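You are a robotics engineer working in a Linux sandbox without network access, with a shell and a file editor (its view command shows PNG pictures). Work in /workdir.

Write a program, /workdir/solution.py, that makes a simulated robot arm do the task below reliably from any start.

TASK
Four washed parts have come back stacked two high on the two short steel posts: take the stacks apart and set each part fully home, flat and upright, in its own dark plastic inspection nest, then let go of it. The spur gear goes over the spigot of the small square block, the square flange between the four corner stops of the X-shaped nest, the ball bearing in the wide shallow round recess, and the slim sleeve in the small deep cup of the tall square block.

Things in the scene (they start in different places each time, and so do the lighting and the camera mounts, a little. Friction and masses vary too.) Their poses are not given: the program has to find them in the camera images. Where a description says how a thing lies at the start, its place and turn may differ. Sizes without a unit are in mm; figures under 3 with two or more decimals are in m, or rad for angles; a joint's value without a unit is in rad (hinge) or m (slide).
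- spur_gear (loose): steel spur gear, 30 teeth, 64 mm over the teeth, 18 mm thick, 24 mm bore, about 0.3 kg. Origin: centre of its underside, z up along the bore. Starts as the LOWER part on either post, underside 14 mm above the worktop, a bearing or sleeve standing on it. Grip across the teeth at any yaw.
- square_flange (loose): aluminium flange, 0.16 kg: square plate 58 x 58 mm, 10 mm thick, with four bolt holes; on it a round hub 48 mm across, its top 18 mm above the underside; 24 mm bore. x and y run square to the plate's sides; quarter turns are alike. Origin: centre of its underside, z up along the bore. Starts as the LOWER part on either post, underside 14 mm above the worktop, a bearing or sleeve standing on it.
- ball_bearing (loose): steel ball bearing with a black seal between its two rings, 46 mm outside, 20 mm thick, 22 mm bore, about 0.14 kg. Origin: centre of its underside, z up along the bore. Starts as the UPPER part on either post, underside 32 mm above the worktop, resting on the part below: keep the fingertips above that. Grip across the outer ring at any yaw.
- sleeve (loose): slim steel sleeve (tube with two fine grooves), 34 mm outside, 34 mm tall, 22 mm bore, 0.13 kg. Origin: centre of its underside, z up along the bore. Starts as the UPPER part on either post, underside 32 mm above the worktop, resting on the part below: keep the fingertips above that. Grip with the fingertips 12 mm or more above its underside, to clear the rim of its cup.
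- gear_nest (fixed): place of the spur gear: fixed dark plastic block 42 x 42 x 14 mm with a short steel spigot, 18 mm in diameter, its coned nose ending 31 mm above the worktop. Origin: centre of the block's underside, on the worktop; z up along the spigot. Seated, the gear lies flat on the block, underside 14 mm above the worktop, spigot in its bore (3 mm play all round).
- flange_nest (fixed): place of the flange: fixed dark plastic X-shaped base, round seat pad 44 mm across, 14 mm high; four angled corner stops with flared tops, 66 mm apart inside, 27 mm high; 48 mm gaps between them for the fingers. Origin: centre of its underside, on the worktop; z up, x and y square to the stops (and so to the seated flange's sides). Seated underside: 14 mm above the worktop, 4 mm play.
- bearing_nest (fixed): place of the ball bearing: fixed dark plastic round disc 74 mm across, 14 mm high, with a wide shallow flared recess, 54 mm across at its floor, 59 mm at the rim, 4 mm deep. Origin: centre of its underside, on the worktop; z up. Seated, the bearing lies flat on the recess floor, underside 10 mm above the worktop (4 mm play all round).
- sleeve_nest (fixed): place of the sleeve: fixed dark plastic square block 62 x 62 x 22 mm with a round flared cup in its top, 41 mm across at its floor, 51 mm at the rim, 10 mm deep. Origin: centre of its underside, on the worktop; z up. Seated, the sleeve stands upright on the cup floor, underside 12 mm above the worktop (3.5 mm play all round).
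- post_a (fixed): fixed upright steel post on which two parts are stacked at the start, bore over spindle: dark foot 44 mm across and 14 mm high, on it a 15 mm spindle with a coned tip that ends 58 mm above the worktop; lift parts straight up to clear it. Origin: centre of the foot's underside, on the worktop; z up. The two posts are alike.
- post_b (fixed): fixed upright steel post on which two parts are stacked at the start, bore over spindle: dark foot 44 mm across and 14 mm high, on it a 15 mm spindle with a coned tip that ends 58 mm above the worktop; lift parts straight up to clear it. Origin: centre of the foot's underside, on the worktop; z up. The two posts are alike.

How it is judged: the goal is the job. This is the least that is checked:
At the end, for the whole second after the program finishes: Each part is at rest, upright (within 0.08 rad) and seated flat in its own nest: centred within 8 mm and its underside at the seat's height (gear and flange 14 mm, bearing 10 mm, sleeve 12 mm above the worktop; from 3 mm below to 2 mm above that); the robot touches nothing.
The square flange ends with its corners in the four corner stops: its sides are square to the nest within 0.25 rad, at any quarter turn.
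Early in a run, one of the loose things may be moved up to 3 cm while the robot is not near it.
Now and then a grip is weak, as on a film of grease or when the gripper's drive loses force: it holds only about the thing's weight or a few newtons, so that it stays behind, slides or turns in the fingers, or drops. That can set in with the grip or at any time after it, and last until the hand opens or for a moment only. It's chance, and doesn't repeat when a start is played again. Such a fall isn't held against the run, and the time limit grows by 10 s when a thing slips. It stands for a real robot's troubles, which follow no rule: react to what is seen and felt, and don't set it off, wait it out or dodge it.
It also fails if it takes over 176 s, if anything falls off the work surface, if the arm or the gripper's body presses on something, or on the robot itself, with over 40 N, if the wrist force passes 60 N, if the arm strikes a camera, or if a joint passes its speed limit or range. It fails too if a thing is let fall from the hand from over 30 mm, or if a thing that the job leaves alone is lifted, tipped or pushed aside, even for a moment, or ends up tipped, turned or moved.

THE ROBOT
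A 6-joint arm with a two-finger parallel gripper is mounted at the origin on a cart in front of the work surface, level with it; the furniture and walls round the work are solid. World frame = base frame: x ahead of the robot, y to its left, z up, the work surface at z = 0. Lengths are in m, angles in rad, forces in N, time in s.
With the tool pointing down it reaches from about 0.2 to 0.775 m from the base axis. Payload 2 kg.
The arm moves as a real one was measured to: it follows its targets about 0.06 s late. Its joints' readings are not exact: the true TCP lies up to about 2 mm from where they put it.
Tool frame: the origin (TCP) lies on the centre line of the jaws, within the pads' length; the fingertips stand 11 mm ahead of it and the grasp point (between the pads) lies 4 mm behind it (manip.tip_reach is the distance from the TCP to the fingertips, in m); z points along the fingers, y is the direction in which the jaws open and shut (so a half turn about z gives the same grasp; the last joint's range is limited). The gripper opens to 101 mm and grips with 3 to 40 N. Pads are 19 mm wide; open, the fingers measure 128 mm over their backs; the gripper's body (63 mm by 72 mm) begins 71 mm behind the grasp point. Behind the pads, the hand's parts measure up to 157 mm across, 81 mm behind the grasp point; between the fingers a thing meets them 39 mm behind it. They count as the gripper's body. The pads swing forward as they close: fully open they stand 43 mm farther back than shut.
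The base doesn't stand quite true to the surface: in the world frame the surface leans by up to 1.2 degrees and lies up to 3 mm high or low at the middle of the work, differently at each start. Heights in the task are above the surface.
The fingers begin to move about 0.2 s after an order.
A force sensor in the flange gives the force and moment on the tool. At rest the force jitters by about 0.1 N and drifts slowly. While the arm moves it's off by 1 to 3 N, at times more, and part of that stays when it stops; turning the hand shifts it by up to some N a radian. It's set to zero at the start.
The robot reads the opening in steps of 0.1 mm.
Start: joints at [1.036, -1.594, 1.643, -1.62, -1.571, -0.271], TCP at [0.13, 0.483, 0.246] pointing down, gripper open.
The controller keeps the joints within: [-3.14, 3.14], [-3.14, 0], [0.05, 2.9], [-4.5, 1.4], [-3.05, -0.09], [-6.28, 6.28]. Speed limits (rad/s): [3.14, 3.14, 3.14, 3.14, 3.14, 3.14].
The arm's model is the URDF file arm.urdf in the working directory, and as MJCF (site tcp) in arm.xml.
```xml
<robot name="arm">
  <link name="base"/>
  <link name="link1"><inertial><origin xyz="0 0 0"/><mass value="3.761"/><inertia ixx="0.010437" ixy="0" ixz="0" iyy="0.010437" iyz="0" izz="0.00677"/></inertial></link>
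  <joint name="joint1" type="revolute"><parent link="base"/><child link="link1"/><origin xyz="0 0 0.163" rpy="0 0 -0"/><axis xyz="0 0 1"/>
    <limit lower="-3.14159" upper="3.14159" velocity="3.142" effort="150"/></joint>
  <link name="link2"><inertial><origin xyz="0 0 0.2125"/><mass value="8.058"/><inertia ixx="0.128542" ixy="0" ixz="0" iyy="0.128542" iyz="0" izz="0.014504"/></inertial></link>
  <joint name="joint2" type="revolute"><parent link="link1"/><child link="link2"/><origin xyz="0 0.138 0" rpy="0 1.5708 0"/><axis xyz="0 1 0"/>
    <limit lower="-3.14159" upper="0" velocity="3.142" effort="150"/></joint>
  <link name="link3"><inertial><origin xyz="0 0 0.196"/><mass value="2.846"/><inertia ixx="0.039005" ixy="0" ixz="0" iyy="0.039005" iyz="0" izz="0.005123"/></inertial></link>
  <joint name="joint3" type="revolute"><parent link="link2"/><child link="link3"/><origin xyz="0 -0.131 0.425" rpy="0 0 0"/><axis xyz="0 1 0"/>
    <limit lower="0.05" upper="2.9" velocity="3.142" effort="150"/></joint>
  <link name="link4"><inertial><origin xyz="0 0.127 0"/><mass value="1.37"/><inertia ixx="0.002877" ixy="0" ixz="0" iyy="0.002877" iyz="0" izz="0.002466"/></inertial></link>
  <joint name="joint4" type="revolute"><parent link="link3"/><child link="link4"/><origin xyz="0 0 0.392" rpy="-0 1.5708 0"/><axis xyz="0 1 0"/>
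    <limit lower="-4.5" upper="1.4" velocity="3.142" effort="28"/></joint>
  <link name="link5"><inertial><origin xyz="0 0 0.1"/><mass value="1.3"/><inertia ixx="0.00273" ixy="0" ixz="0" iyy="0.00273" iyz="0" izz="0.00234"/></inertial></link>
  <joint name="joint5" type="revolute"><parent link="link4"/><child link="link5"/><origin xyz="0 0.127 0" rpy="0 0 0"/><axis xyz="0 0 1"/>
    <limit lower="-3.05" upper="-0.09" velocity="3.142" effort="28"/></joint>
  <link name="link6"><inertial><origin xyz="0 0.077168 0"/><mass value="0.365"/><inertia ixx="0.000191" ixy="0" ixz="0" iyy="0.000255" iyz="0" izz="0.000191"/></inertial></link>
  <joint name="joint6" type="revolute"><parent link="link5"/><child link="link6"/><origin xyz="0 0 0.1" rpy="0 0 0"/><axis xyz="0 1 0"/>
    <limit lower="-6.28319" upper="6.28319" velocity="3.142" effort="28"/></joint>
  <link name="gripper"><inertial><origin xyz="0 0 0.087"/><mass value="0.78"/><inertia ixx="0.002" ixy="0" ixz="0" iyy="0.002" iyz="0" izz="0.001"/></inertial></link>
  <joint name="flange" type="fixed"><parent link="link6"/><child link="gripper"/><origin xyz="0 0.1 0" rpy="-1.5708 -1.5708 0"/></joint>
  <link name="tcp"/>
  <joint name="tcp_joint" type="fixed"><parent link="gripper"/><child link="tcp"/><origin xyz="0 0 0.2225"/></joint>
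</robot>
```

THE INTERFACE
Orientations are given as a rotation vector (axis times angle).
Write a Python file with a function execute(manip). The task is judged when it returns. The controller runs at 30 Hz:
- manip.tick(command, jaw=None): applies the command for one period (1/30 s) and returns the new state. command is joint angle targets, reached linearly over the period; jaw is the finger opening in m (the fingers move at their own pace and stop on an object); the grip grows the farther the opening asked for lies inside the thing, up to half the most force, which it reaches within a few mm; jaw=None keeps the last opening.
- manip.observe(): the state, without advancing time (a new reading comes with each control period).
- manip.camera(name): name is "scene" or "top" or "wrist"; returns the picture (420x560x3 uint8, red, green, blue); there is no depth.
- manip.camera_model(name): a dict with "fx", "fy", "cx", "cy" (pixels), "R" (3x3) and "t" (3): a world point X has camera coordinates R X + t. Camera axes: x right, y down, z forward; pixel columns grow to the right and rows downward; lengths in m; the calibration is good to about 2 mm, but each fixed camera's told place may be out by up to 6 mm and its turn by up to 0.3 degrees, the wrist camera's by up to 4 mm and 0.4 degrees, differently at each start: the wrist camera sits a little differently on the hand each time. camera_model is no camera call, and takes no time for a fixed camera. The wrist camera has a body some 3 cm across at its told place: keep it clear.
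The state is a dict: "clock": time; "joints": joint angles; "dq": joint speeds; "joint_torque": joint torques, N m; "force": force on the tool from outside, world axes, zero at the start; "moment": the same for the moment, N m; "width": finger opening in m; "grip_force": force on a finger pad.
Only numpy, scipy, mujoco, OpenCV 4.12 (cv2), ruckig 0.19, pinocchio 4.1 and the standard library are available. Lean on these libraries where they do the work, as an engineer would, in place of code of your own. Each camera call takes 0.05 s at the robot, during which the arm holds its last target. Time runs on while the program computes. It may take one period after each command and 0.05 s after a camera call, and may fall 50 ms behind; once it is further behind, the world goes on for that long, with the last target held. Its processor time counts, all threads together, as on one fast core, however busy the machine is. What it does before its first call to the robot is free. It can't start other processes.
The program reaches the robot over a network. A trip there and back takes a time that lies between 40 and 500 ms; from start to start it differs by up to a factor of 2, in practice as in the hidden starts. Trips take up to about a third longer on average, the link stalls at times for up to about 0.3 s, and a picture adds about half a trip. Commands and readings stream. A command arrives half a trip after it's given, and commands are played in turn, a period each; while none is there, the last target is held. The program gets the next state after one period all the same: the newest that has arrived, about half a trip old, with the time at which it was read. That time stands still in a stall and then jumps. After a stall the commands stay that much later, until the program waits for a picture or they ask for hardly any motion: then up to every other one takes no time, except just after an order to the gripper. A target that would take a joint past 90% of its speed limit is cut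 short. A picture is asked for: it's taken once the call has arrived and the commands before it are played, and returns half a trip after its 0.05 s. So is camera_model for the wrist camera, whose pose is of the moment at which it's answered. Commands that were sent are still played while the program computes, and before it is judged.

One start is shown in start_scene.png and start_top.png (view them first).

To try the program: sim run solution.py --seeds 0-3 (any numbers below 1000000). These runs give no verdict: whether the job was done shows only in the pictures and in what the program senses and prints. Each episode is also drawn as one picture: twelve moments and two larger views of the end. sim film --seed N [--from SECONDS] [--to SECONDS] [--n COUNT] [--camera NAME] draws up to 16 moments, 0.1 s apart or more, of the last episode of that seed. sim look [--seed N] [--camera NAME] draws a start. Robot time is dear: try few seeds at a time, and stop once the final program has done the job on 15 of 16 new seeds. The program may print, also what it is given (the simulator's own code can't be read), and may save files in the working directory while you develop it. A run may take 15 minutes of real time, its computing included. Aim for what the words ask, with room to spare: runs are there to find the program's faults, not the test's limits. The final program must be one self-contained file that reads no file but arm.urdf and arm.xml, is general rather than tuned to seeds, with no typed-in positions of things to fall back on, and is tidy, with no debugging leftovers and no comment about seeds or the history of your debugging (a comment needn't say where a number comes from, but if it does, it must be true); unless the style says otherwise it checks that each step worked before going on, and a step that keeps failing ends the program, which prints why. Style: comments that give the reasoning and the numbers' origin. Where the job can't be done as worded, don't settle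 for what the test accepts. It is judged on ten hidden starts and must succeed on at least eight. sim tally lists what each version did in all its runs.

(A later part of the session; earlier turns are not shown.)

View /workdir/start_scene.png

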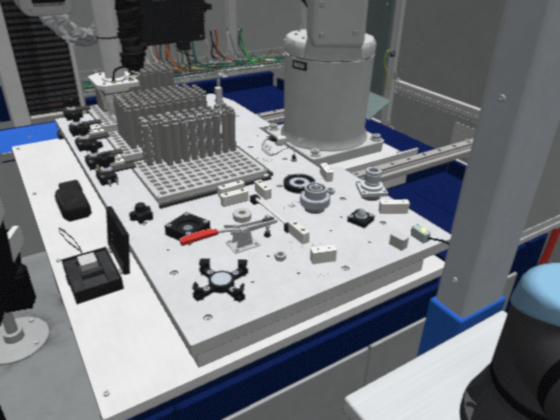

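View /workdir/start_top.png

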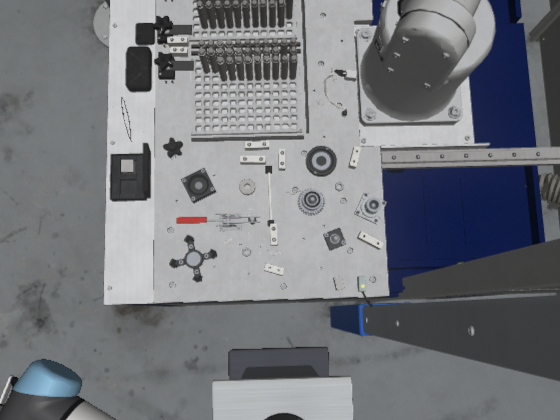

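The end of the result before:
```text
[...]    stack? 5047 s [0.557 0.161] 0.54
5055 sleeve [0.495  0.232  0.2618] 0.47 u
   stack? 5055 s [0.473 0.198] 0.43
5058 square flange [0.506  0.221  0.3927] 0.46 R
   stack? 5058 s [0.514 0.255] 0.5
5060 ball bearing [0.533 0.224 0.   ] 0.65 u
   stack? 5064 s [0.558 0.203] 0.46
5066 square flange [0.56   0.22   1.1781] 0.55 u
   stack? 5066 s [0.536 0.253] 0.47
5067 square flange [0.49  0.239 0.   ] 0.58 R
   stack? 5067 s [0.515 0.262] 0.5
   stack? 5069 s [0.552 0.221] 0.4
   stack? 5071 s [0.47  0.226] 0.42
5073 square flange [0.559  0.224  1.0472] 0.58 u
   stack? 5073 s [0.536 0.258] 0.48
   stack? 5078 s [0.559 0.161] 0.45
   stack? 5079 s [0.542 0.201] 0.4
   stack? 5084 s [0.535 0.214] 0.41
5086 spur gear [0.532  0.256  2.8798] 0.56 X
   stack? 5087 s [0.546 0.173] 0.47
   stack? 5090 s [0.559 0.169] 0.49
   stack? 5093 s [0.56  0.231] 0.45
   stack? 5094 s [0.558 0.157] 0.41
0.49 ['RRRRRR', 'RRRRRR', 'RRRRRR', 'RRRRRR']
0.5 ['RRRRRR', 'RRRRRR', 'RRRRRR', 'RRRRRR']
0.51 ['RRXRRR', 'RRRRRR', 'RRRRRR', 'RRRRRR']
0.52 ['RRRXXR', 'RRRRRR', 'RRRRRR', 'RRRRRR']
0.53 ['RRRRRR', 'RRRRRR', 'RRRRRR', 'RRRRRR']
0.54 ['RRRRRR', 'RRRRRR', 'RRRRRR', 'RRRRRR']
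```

```bash
cd /workdir; awk 'length>120' solution.py; grep -n "aside\b" solution.py; sim run solution.py --seeds 1005,1014 | grep -v drawn; sim run solution.py --seeds 2000-2007 | grep -v drawn
```

```text
seed 1005: ran (118.25 s, 4.38 s of it while the program computed)
  peaks (forces smoothed over 0.04 s; joint_speed as a share of its limit): {'wrist_N': 13.55, 'joint_speed': 0.58}
  printed:
    ball bearing: seated, 0.1 mm off centre
    sleeve: seated, 0.3 mm off centre
    spur gear: seated, 0.4 mm off centre
    square flange: seated, 0.6 mm off centre
    All four parts are seated.
seed 1014: ran (143.37 s, 4.97 s of it while the program computed)
  peaks (forces smoothed over 0.04 s; joint_speed as a share of its limit): {'wrist_N': 12.07, 'joint_speed': 0.58}
  printed:
    ball bearing: seated, 0.0 mm off centre
    sleeve: seated, 0.1 mm off centre
    spur gear: seated, 0.4 mm off centre
    square flange: the grip weakened or slipped
    square flange: seated, 2.3 mm off centre
    All four parts are seated.
2 run
seed 2000: ran (113.35 s, 4.37 s of it while the program computed)
  peaks (forces smoothed over 0.04 s; joint_speed as a share of its limit): {'wrist_N': 20.64, 'joint_speed': 0.57}
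  printed:
    ball bearing: seated, 0.1 mm off centre
    sleeve: seated, 0.2 mm off centre
    spur gear: seated, 0.2 mm off centre
    square flange: seated, 0.1 mm off centre
    All four parts are seated.
seed 2001: ran (113.97 s, 4.58 s of it while the program computed)
  peaks (forces smoothed over 0.04 s; joint_speed as a share of its limit): {'wrist_N': 17.06, 'joint_speed': 0.55}
  printed:
    ball bearing: seated, 0.1 mm off centre
    sleeve: seated, 0.2 mm off centre
    spur gear: seated, 0.1 mm off centre
    square flange: seated, 0.4 mm off centre
    All four parts are seated.
seed 2002: ran (116.2 s, 4.2 s of it while the program computed)
  peaks (forces smoothed over 0.04 s; joint_speed as a share of its limit): {'wrist_N': 16.85, 'joint_speed': 0.55}
  printed:
    ball bearing: seated, 0.2 mm off centre
    sleeve: seated, 0.5 mm off centre
    spur gear: seated, 0.2 mm off centre
    square flange: seated, 0.2 mm off centre
    All four parts are seated.
seed 2003: ran (109.77 s, 4.72 s of it while the program computed)
  peaks (forces smoothed over 0.04 s; joint_speed as a share of its limit): {'wrist_N': 13.34, 'joint_speed': 0.56}
  printed:
    ball bearing: seated, 0.1 mm off centre
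    sleeve: seated, 0.1 mm off centre
    spur gear: seated, 0.3 mm off centre
    square flange: seated, 0.1 mm off centre
    All four parts are seated.
seed 2004: ran (110.03 s, 4.22 s of it while the program computed)
  peaks (forces smoothed over 0.04 s; joint_speed as a share of its limit): {'wrist_N': 13.1, 'joint_speed': 0.55}
  printed:
    ball bearing: seated, 0.2 mm off centre
    sleeve: seated, 0.1 mm off centre
    spur gear: seated, 0.3 mm off centre
    square flange: seated, 0.1 mm off centre
    All four parts are seated.
seed 2005: ran (112.4 s, 4.46 s of it while the program computed)
  peaks (forces smoothed over 0.04 s; joint_speed as a share of its limit): {'wrist_N': 15.66, 'joint_speed': 0.55}
  printed:
    ball bearing: seated, 0.1 mm off centre
    sleeve: seated, 0.1 mm off centre
    spur gear: seated, 0.1 mm off centre
    square flange: seated, 0.1 mm off centre
    All four parts are seated.
seed 2006: ran (108.88 s, 4.49 s of it while the program computed)
  peaks (forces smoothed over 0.04 s; joint_speed as a share of its limit): {'wrist_N': 11.9, 'joint_speed': 0.55}
  printed:
    ball bearing: the grip weakened or slipped
    ball bearing: seated, 0.1 mm off centre
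    sleeve: seated, 0.1 mm off centre
    spur gear: seated, 0.4 mm off centre
    square flange: seated, 0.3 mm off centre
    All four parts are seated.
seed 2007: ran (114.77 s, 4.44 s of it while the program computed)
  peaks (forces smoothed over 0.04 s; joint_speed as a share of its limit): {'wrist_N': 16.83, 'joint_speed': 0.55}
  printed:
    ball bearing: seated, 0.1 mm off centre
    sleeve: seated, 0.2 mm off centre
    spur gear: seated, 0.1 mm off centre
    square flange: the grip weakened or slipped
    square flange: seated, 0.1 mm off centre
    All four parts are seated.
8 run
```

```bash
cd /workdir; sim run solution.py --seeds 2008-2015 | grep -v drawn; python3 -c "
import cv2,numpy as np,glob,os
I=[]
for s in list(range(2000,2016)):
    a=cv2.imread(max(glob.glob(f'pics/film_*_{s}.png'),key=os.path.getmtime))[675:];I.append(cv2.resize(a[125:335,750:1040],None,fx=1.6,fy=1.6,interpolation=cv2.INTER_CUBIC))
cv2.imwrite('m.png',np.vstack([np.hstack(I[i:i+4]) for i in range(0,16,4)]))"; sim tally solution.py
```

View /workdir/m.png

```text
seed 2008: ran (87.18 s, 5.12 s of it while the program computed)
  peaks (forces smoothed over 0.04 s; joint_speed as a share of its limit): {'wrist_N': 10.66, 'joint_speed': 0.55}
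  printed:
    ball bearing: seated, 0.1 mm off centre
    sleeve: seated, 0.1 mm off centre
    square flange: seated, 0.0 mm off centre
    Stopped: the spur gear can't be moved to its nest: the clamp's handle is in the way
seed 2009: ran (108.38 s, 4.32 s of it while the program computed)
  peaks (forces smoothed over 0.04 s; joint_speed as a share of its limit): {'wrist_N': 14.86, 'joint_speed': 0.55}
  printed:
    ball bearing: seated, 0.1 mm off centre
    sleeve: seated, 0.4 mm off centre
    spur gear: seated, 0.3 mm off centre
    square flange: seated, 0.1 mm off centre
    All four parts are seated.
seed 2010: ran (122.13 s, 4.33 s of it while the program computed)
  peaks (forces smoothed over 0.04 s; joint_speed as a share of its limit): {'wrist_N': 12.46, 'joint_speed': 0.66}
  printed:
    ball bearing: seated, 0.6 mm off centre
    sleeve: seated, 0.3 mm off centre
    spur gear: seated, 0.4 mm off centre
    square flange: seated, 0.2 mm off centre
    All four parts are seated.
seed 2011: ran (116.62 s, 4.44 s of it while the program computed)
  peaks (forces smoothed over 0.04 s; joint_speed as a share of its limit): {'wrist_N': 21.65, 'joint_speed': 0.55}
  printed:
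    ball bearing: seated, 0.2 mm off centre
    sleeve: seated, 0.1 mm off centre
    spur gear: seated, 0.2 mm off centre
    square flange: seated, 0.2 mm off centre
    All four parts are seated.
seed 2012: ran (108.07 s, 5.14 s of it while the program computed)
  peaks (forces smoothed over 0.04 s; joint_speed as a share of its limit): {'wrist_N': 14.81, 'joint_speed': 0.56}
  printed:
    ball bearing: seated, 0.3 mm off centre
    sleeve: seated, 0.3 mm off centre
    spur gear: seated, 0.2 mm off centre
    square flange: seated, 0.2 mm off centre
    All four parts are seated.
seed 2013: ran (114.03 s, 4.17 s of it while the program computed)
  peaks (forces smoothed over 0.04 s; joint_speed as a share of its limit): {'wrist_N': 13.04, 'joint_speed': 0.59}
  printed:
    ball bearing: seated, 0.2 mm off centre
    sleeve: seated, 0.1 mm off centre
    spur gear: seated, 0.2 mm off centre
    square flange: the grip weakened or slipped
    square flange: seated, 0.1 mm off centre
    All four parts are seated.
seed 2014: ran (109.94 s, 4.57 s of it while the program computed)
  peaks (forces smoothed over 0.04 s; joint_speed as a share of its limit): {'wrist_N': 17.08, 'joint_speed': 0.56}
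  printed:
    ball bearing: seated, 0.1 mm off centre
    sleeve: seated, 0.2 mm off centre
    spur gear: seated, 0.1 mm off centre
    square flange: seated, 0.1 mm off centre
    All four parts are seated.
seed 2015: ran (107.49 s, 4.78 s of it while the program computed)
  peaks (forces smoothed over 0.04 s; joint_speed as a share of its limit): {'wrist_N': 18.33, 'joint_speed': 0.56}
  printed:
    ball bearing: seated, 0.1 mm off centre
    sleeve: seated, 0.1 mm off centre
    spur gear: seated, 0.2 mm off centre
    square flange: seated, 0.1 mm off centre
    All four parts are seated.
8 run
versions 1-9: 14 runs
version 10, dev.py: 4 runs, on seeds 0,15-17; peak wrist force 18 N, highest fall 0 mm, largest shift of a thing to be left alone 0 mm
version 11, dev.py: 6 runs, on seeds 200-205; peak wrist force 19 N, highest fall 0 mm, largest shift of a thing to be left alone 0 mm
version 12, devA.py: 1 runs, on seeds 4; peak wrist force 62 N, highest fall 1 mm, largest shift of a thing to be left alone 0 mm
version 13, devB.py: 1 runs, on seeds 3; peak wrist force 14 N, highest fall 9 mm, largest shift of a thing to be left alone 0 mm
version 14, devA.py: 1 runs, on seeds 4; peak wrist force 11 N, highest fall 11 mm, largest shift of a thing to be left alone 0 mm
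version 15, dev.py: 4 runs, on seeds 19,60,73,99; peak wrist force 16 N, highest fall 0 mm, largest shift of a thing to be left alone 0 mm
version 16, solution.py: 2 runs, on seeds 99,202; peak wrist force 15 N, highest fall 40 mm, largest shift of a thing to be left alone 0 mm
version 17, solution.py: 2 runs, on seeds 58,99; peak wrist force 16 N, highest fall 0 mm, largest shift of a thing to be left alone 0 mm
version 18, solution.py: 16 runs, on seeds 1000-1015; peak wrist force 31 N, highest fall 4 mm, largest shift of a thing to be left alone 0 mm
version 19, devM.py: 3 runs, on seeds 1005,1014-1015; peak wrist force 5 N, highest fall 0 mm, largest shift of a thing to be left alone 0 mm
version 20, dev.py: 1 runs, on seeds 1015; peak wrist force 14 N, highest fall 0 mm, largest shift of a thing to be left alone 0 mm
version 21, solution.py as it stands: 18 runs, on seeds 1005,1014,2000-2015; peak wrist force 22 N, highest fall 23 mm, largest shift of a thing to be left alone 0 mm
```

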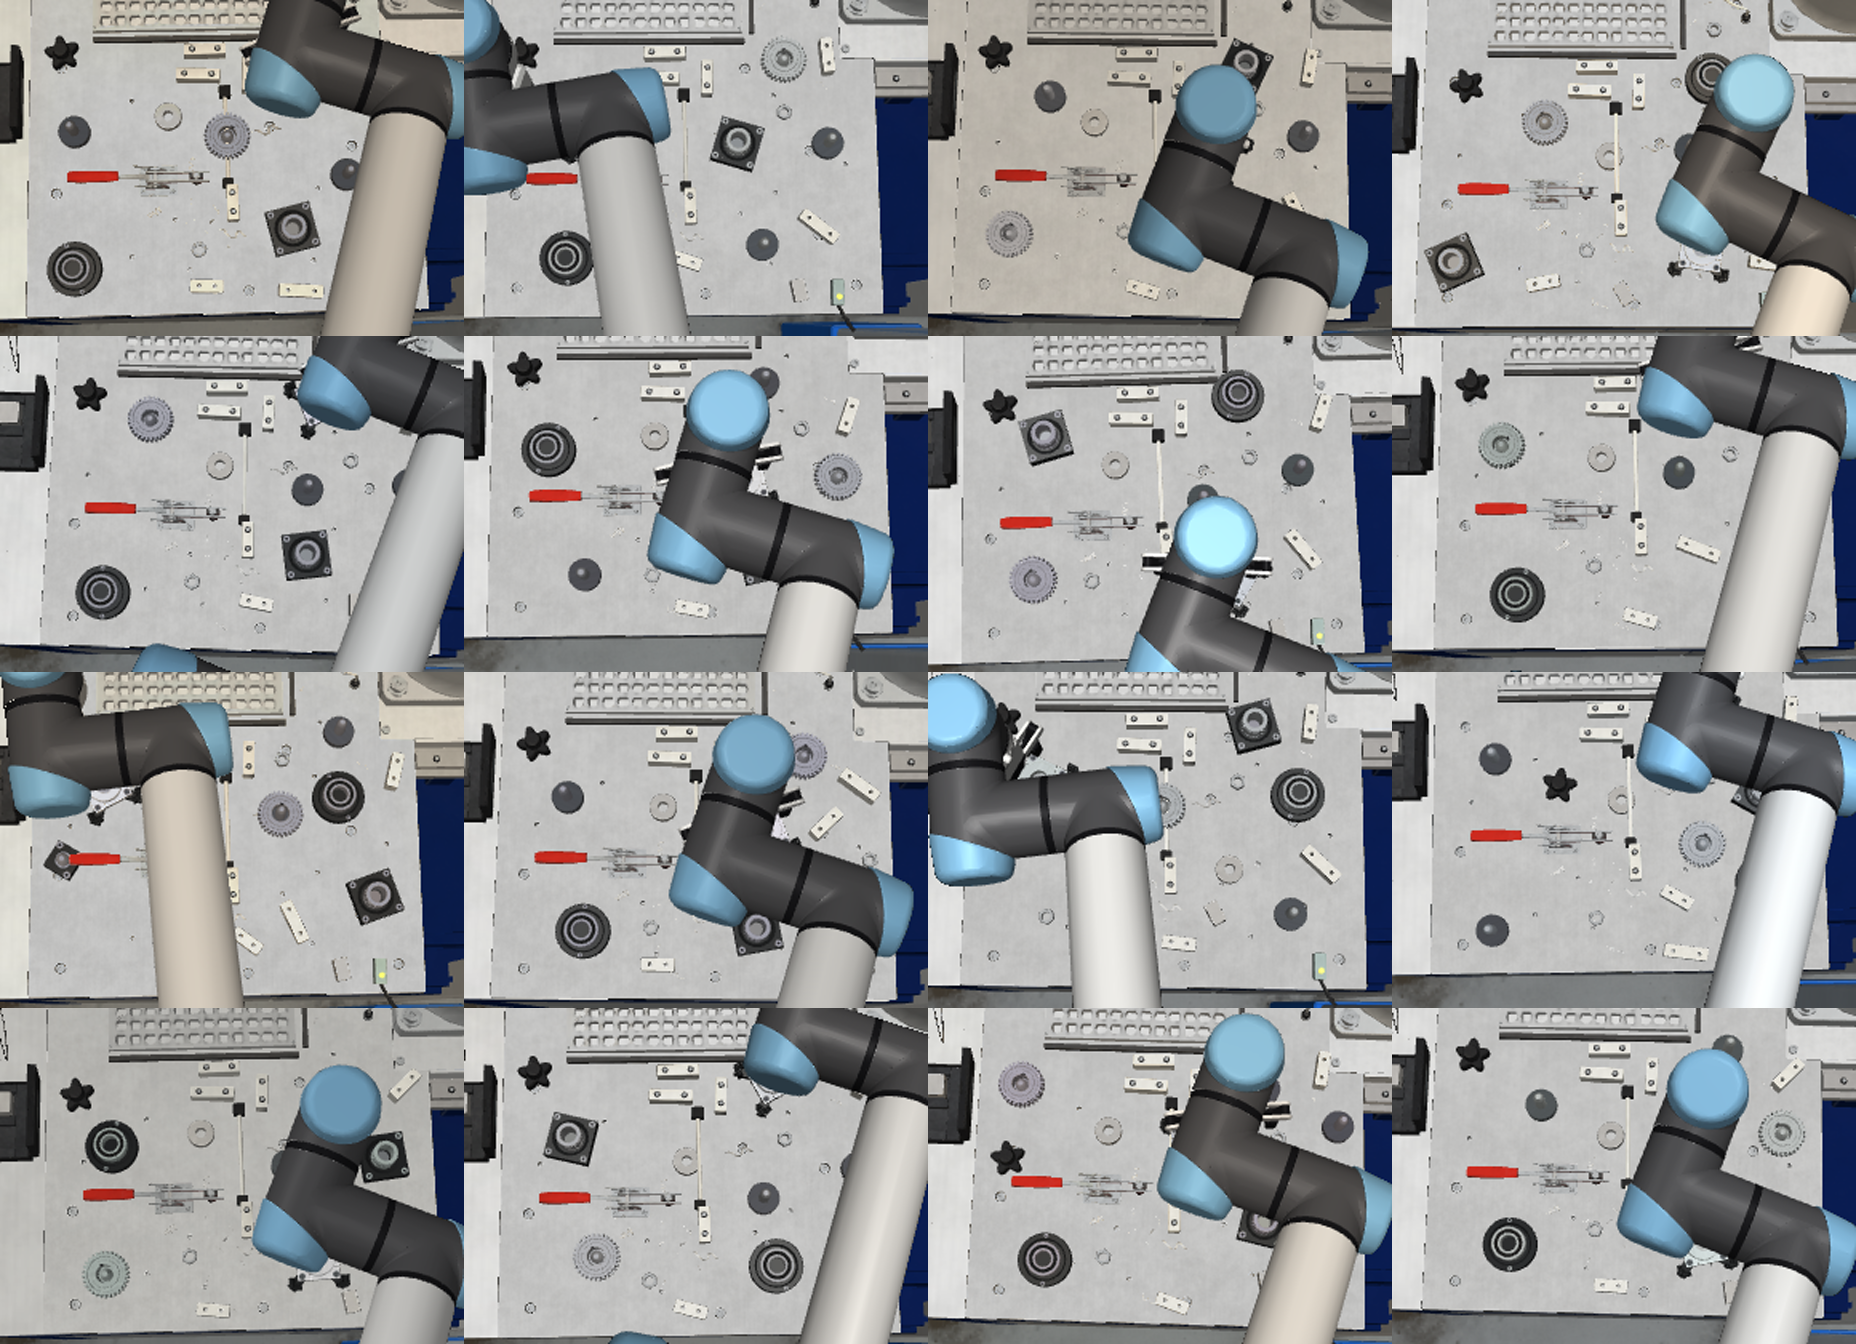

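```bash
cd /workdir; a=$(sim film --seed 202 --from 52 --to 64 --n 16 --camera wrist | awk '{print $2}'); b=$(sim film --seed 202 --from 96 --to 114 --n 16 --camera wrist| awk '{print $2}'); c=$(sim film --seed 1014 --from 86 --to 112 --n 16 --camera wrist| awk '{print $2}'); cp $a a.png; cp $b b.png; cp $c c.png
```

View /workdir/a.png

View /workdir/b.png

View /workdir/c.png

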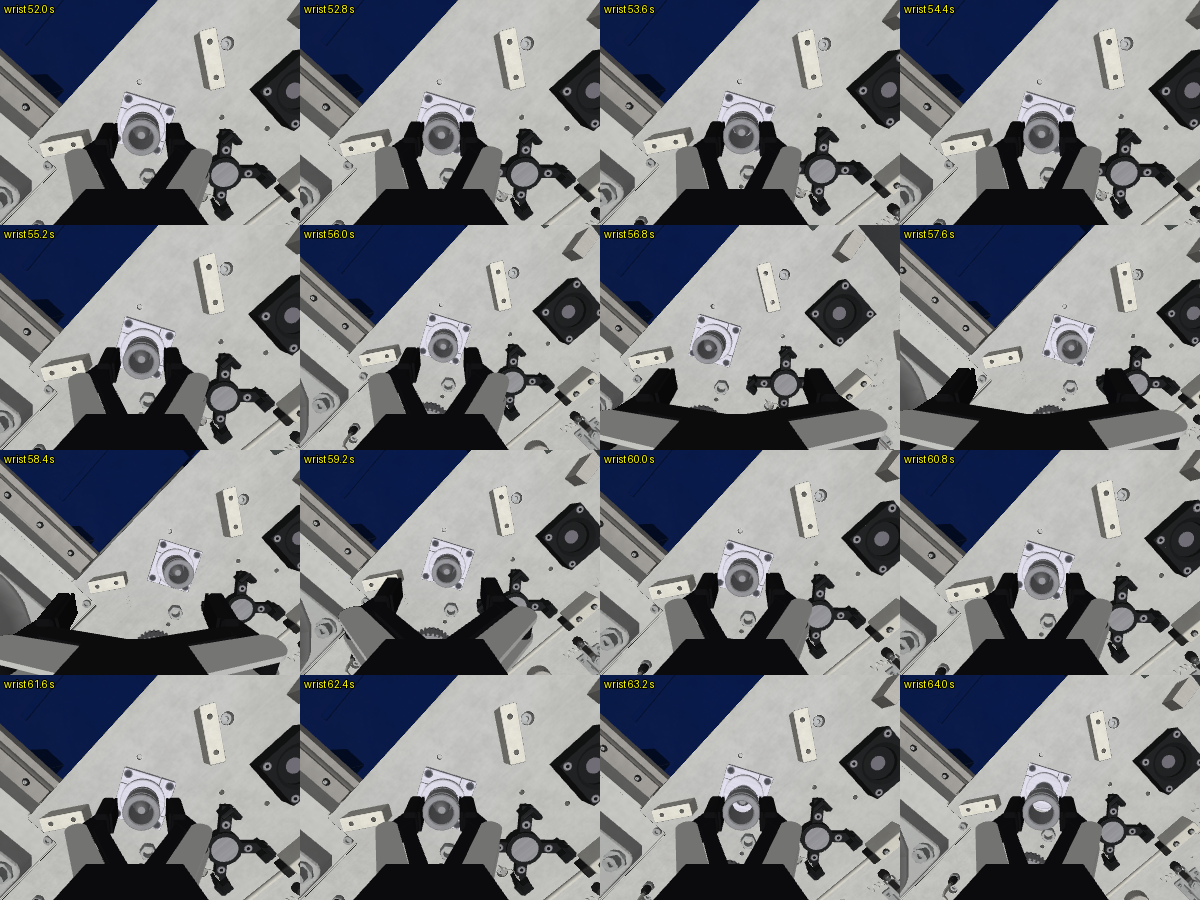

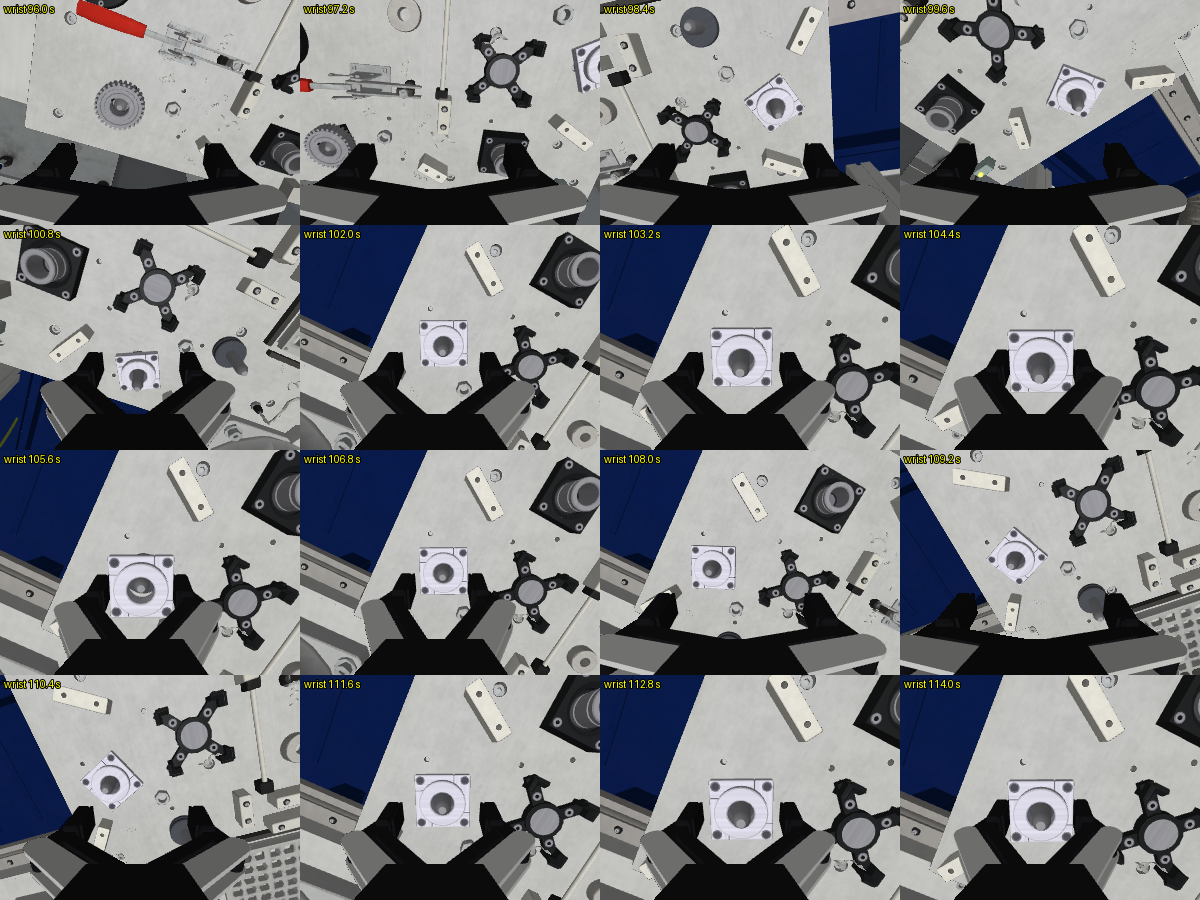

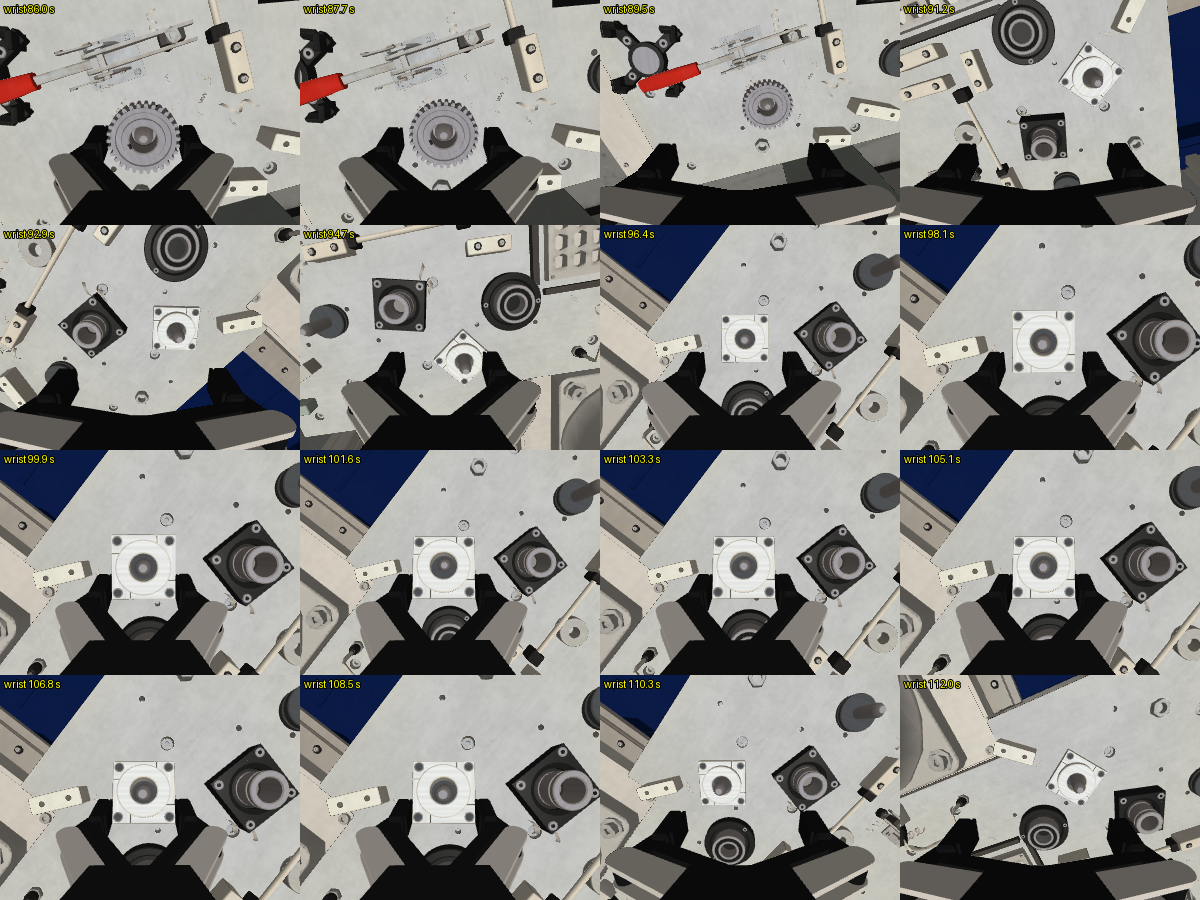

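```bash
cd /workdir; cp $(sim film --seed 202 --from 105.6 --to 106.7 --n 12 --camera wrist | awk '{print $2}') a.png; cp $(sim film --seed 2007 --from 90 --to 102 --n 16 --camera wrist | awk '{print $2}') b.png; cp $(sim film --seed 2013 --from 90 --to 102 --n 16 --camera wrist | awk '{print $2}') c.png
```

View /workdir/a.png

View /workdir/b.png

View /workdir/c.png

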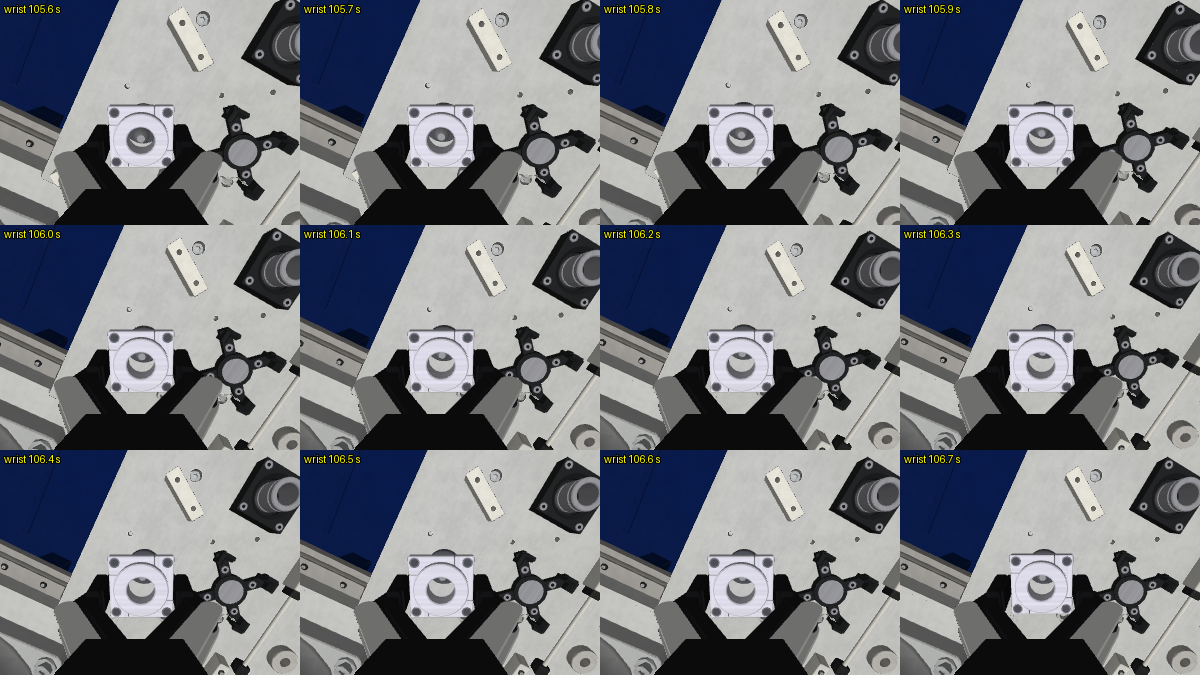

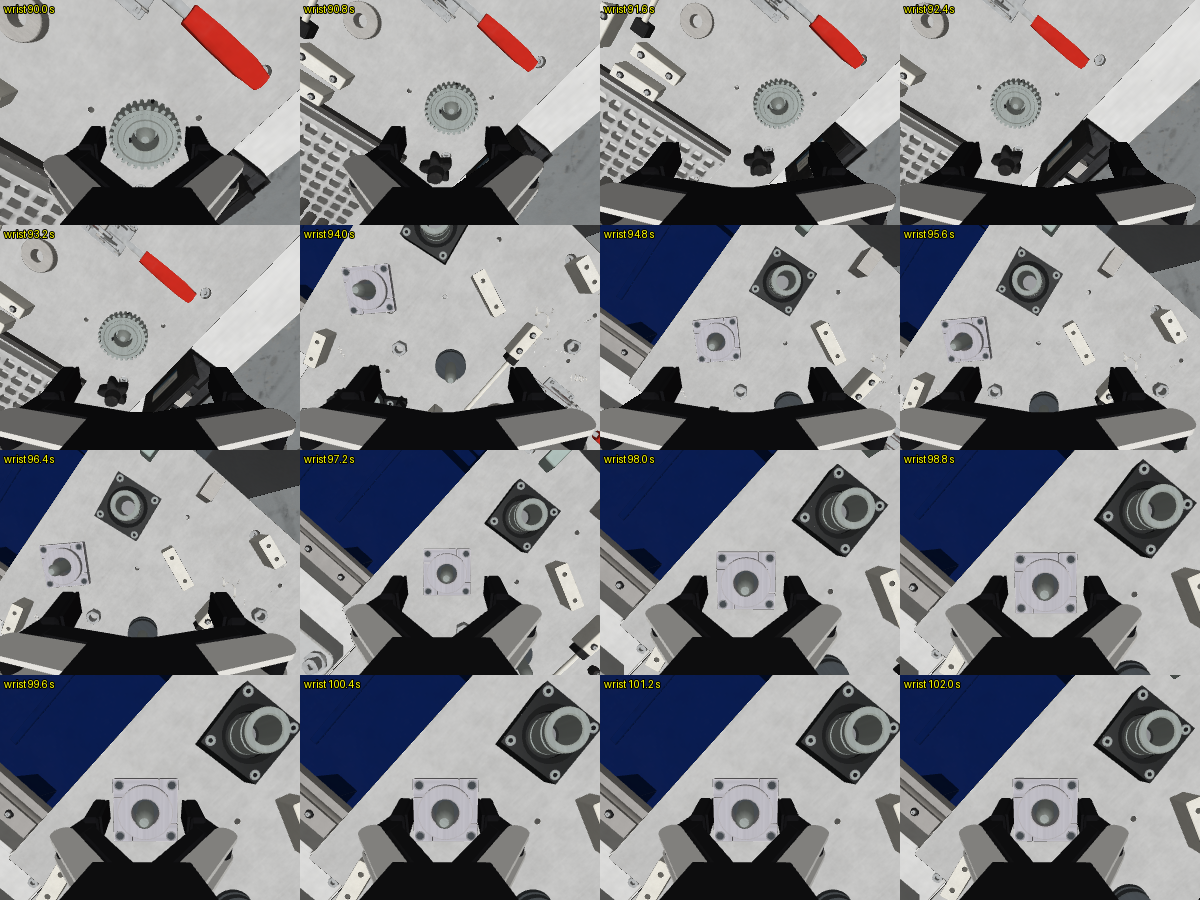

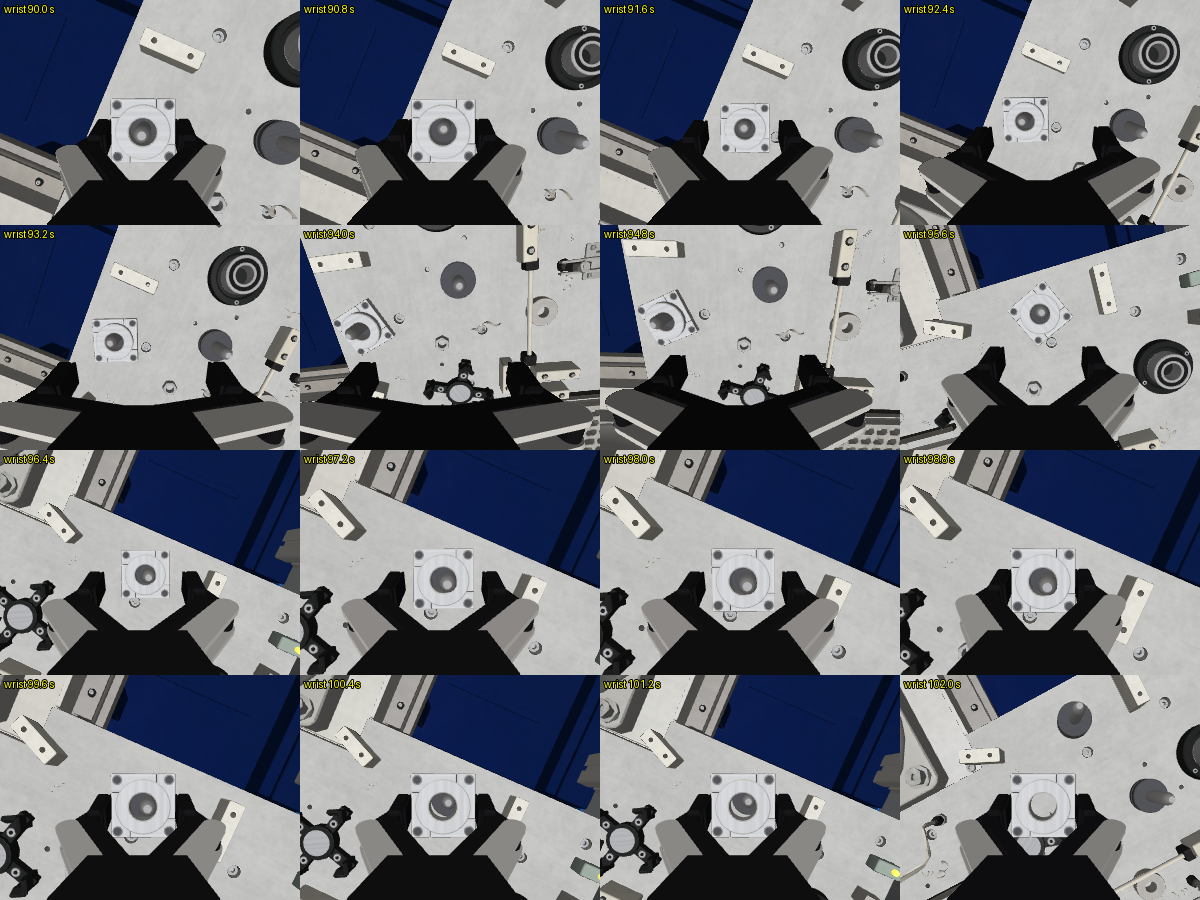

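```bash
cd /workdir; cp $(sim film --seed 2013 --from 90.8 --to 91.5 --n 8 --camera wrist | awk '{print $2}') a.png; grep -n -i -E "pickle|open\(|debug|TODO" solution.py; grep -n -i seed solution.py; wc -l solution.py; sim tally solution.py | tail -1
```

View /workdir/a.png

```text
89:    def solve(self, hand, seed):
90:        """Newton's method from the seed; None if the pose is out of reach."""
91:        q = seed.copy()
280:    def joints(self, hand_pose, seed):
281:        q = self.kinematics.solve(self.to_base @ frame_of(hand_pose), seed + self.offsets)
1406 solution.py
version 21, solution.py as it stands: 18 runs, on seeds 1005,1014,2000-2015; peak wrist force 22 N, highest fall 23 mm, largest shift of a thing to be left alone 0 mm
```

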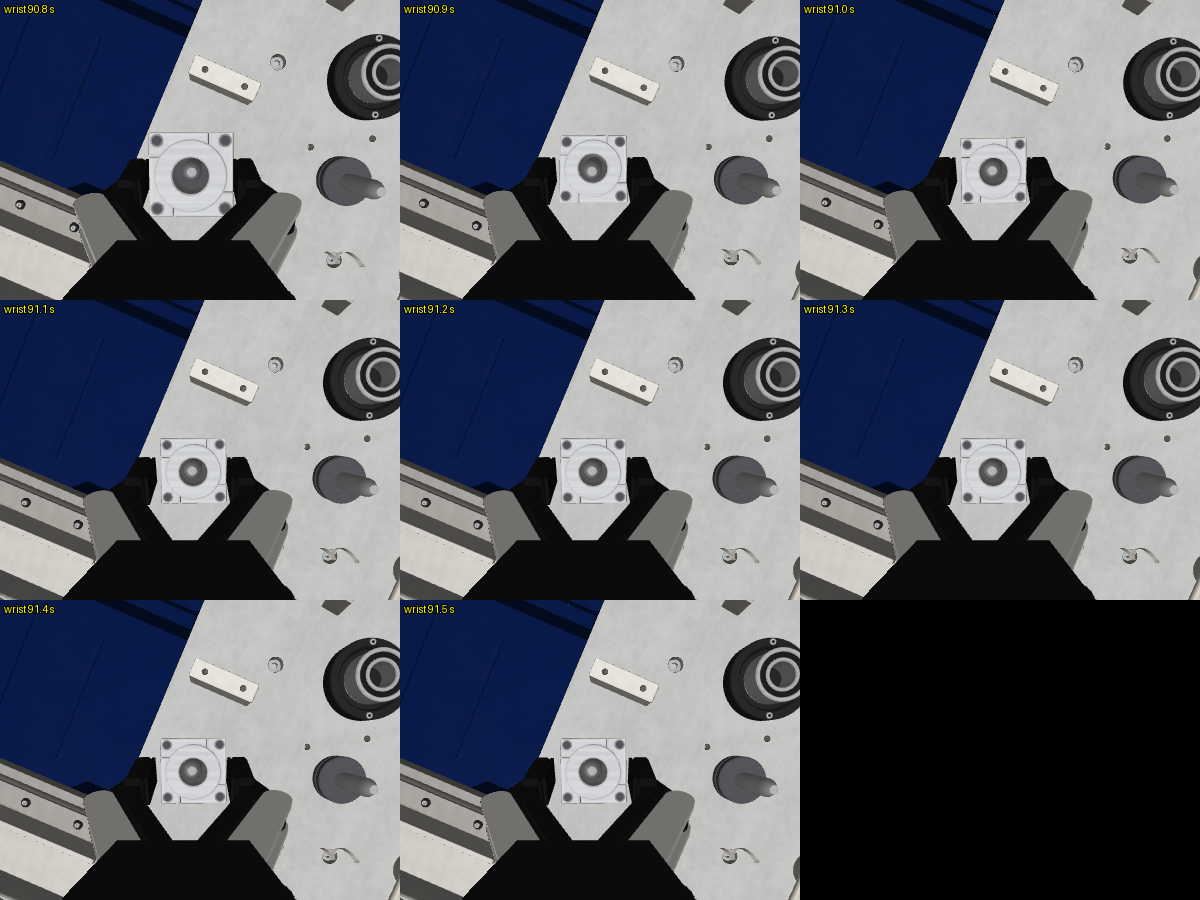

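```bash
cd /workdir; python3 - <<'E'
import ast,re,collections
s=open('solution.py').read();t=ast.parse(s)
n=[x.name for x in t.body if hasattr(x,'name')];print('dups',[k for k,v in collections.Counter(n).items() if v>1])
names=[x.name for x in ast.walk(t) if isinstance(x,(ast.FunctionDef,ast.ClassDef))]+re.findall(r'\b[A-Z][A-Z_]{2,}\b',s)
print('unused',{k for k in names if len(re.findall(r'\b'+k+r'\b',s))<2})
E
rm -f dev*.py p[0-3].py v1.py a.png b.png c.png m.png m2.png; sim tally solution.py | tail -1
```

```text
dups []
unused {'MORPH_CLOSE', 'MORPH_ELLIPSE', 'WARP_INVERSE_MAP', '__post_init__', 'LOCAL_WORLD_ALIGNED', 'execute'}
version 21, solution.py as it stands: 18 runs, on seeds 1005,1014,2000-2015; peak wrist force 22 N, highest fall 23 mm, largest shift of a thing to be left alone 0 mm
```

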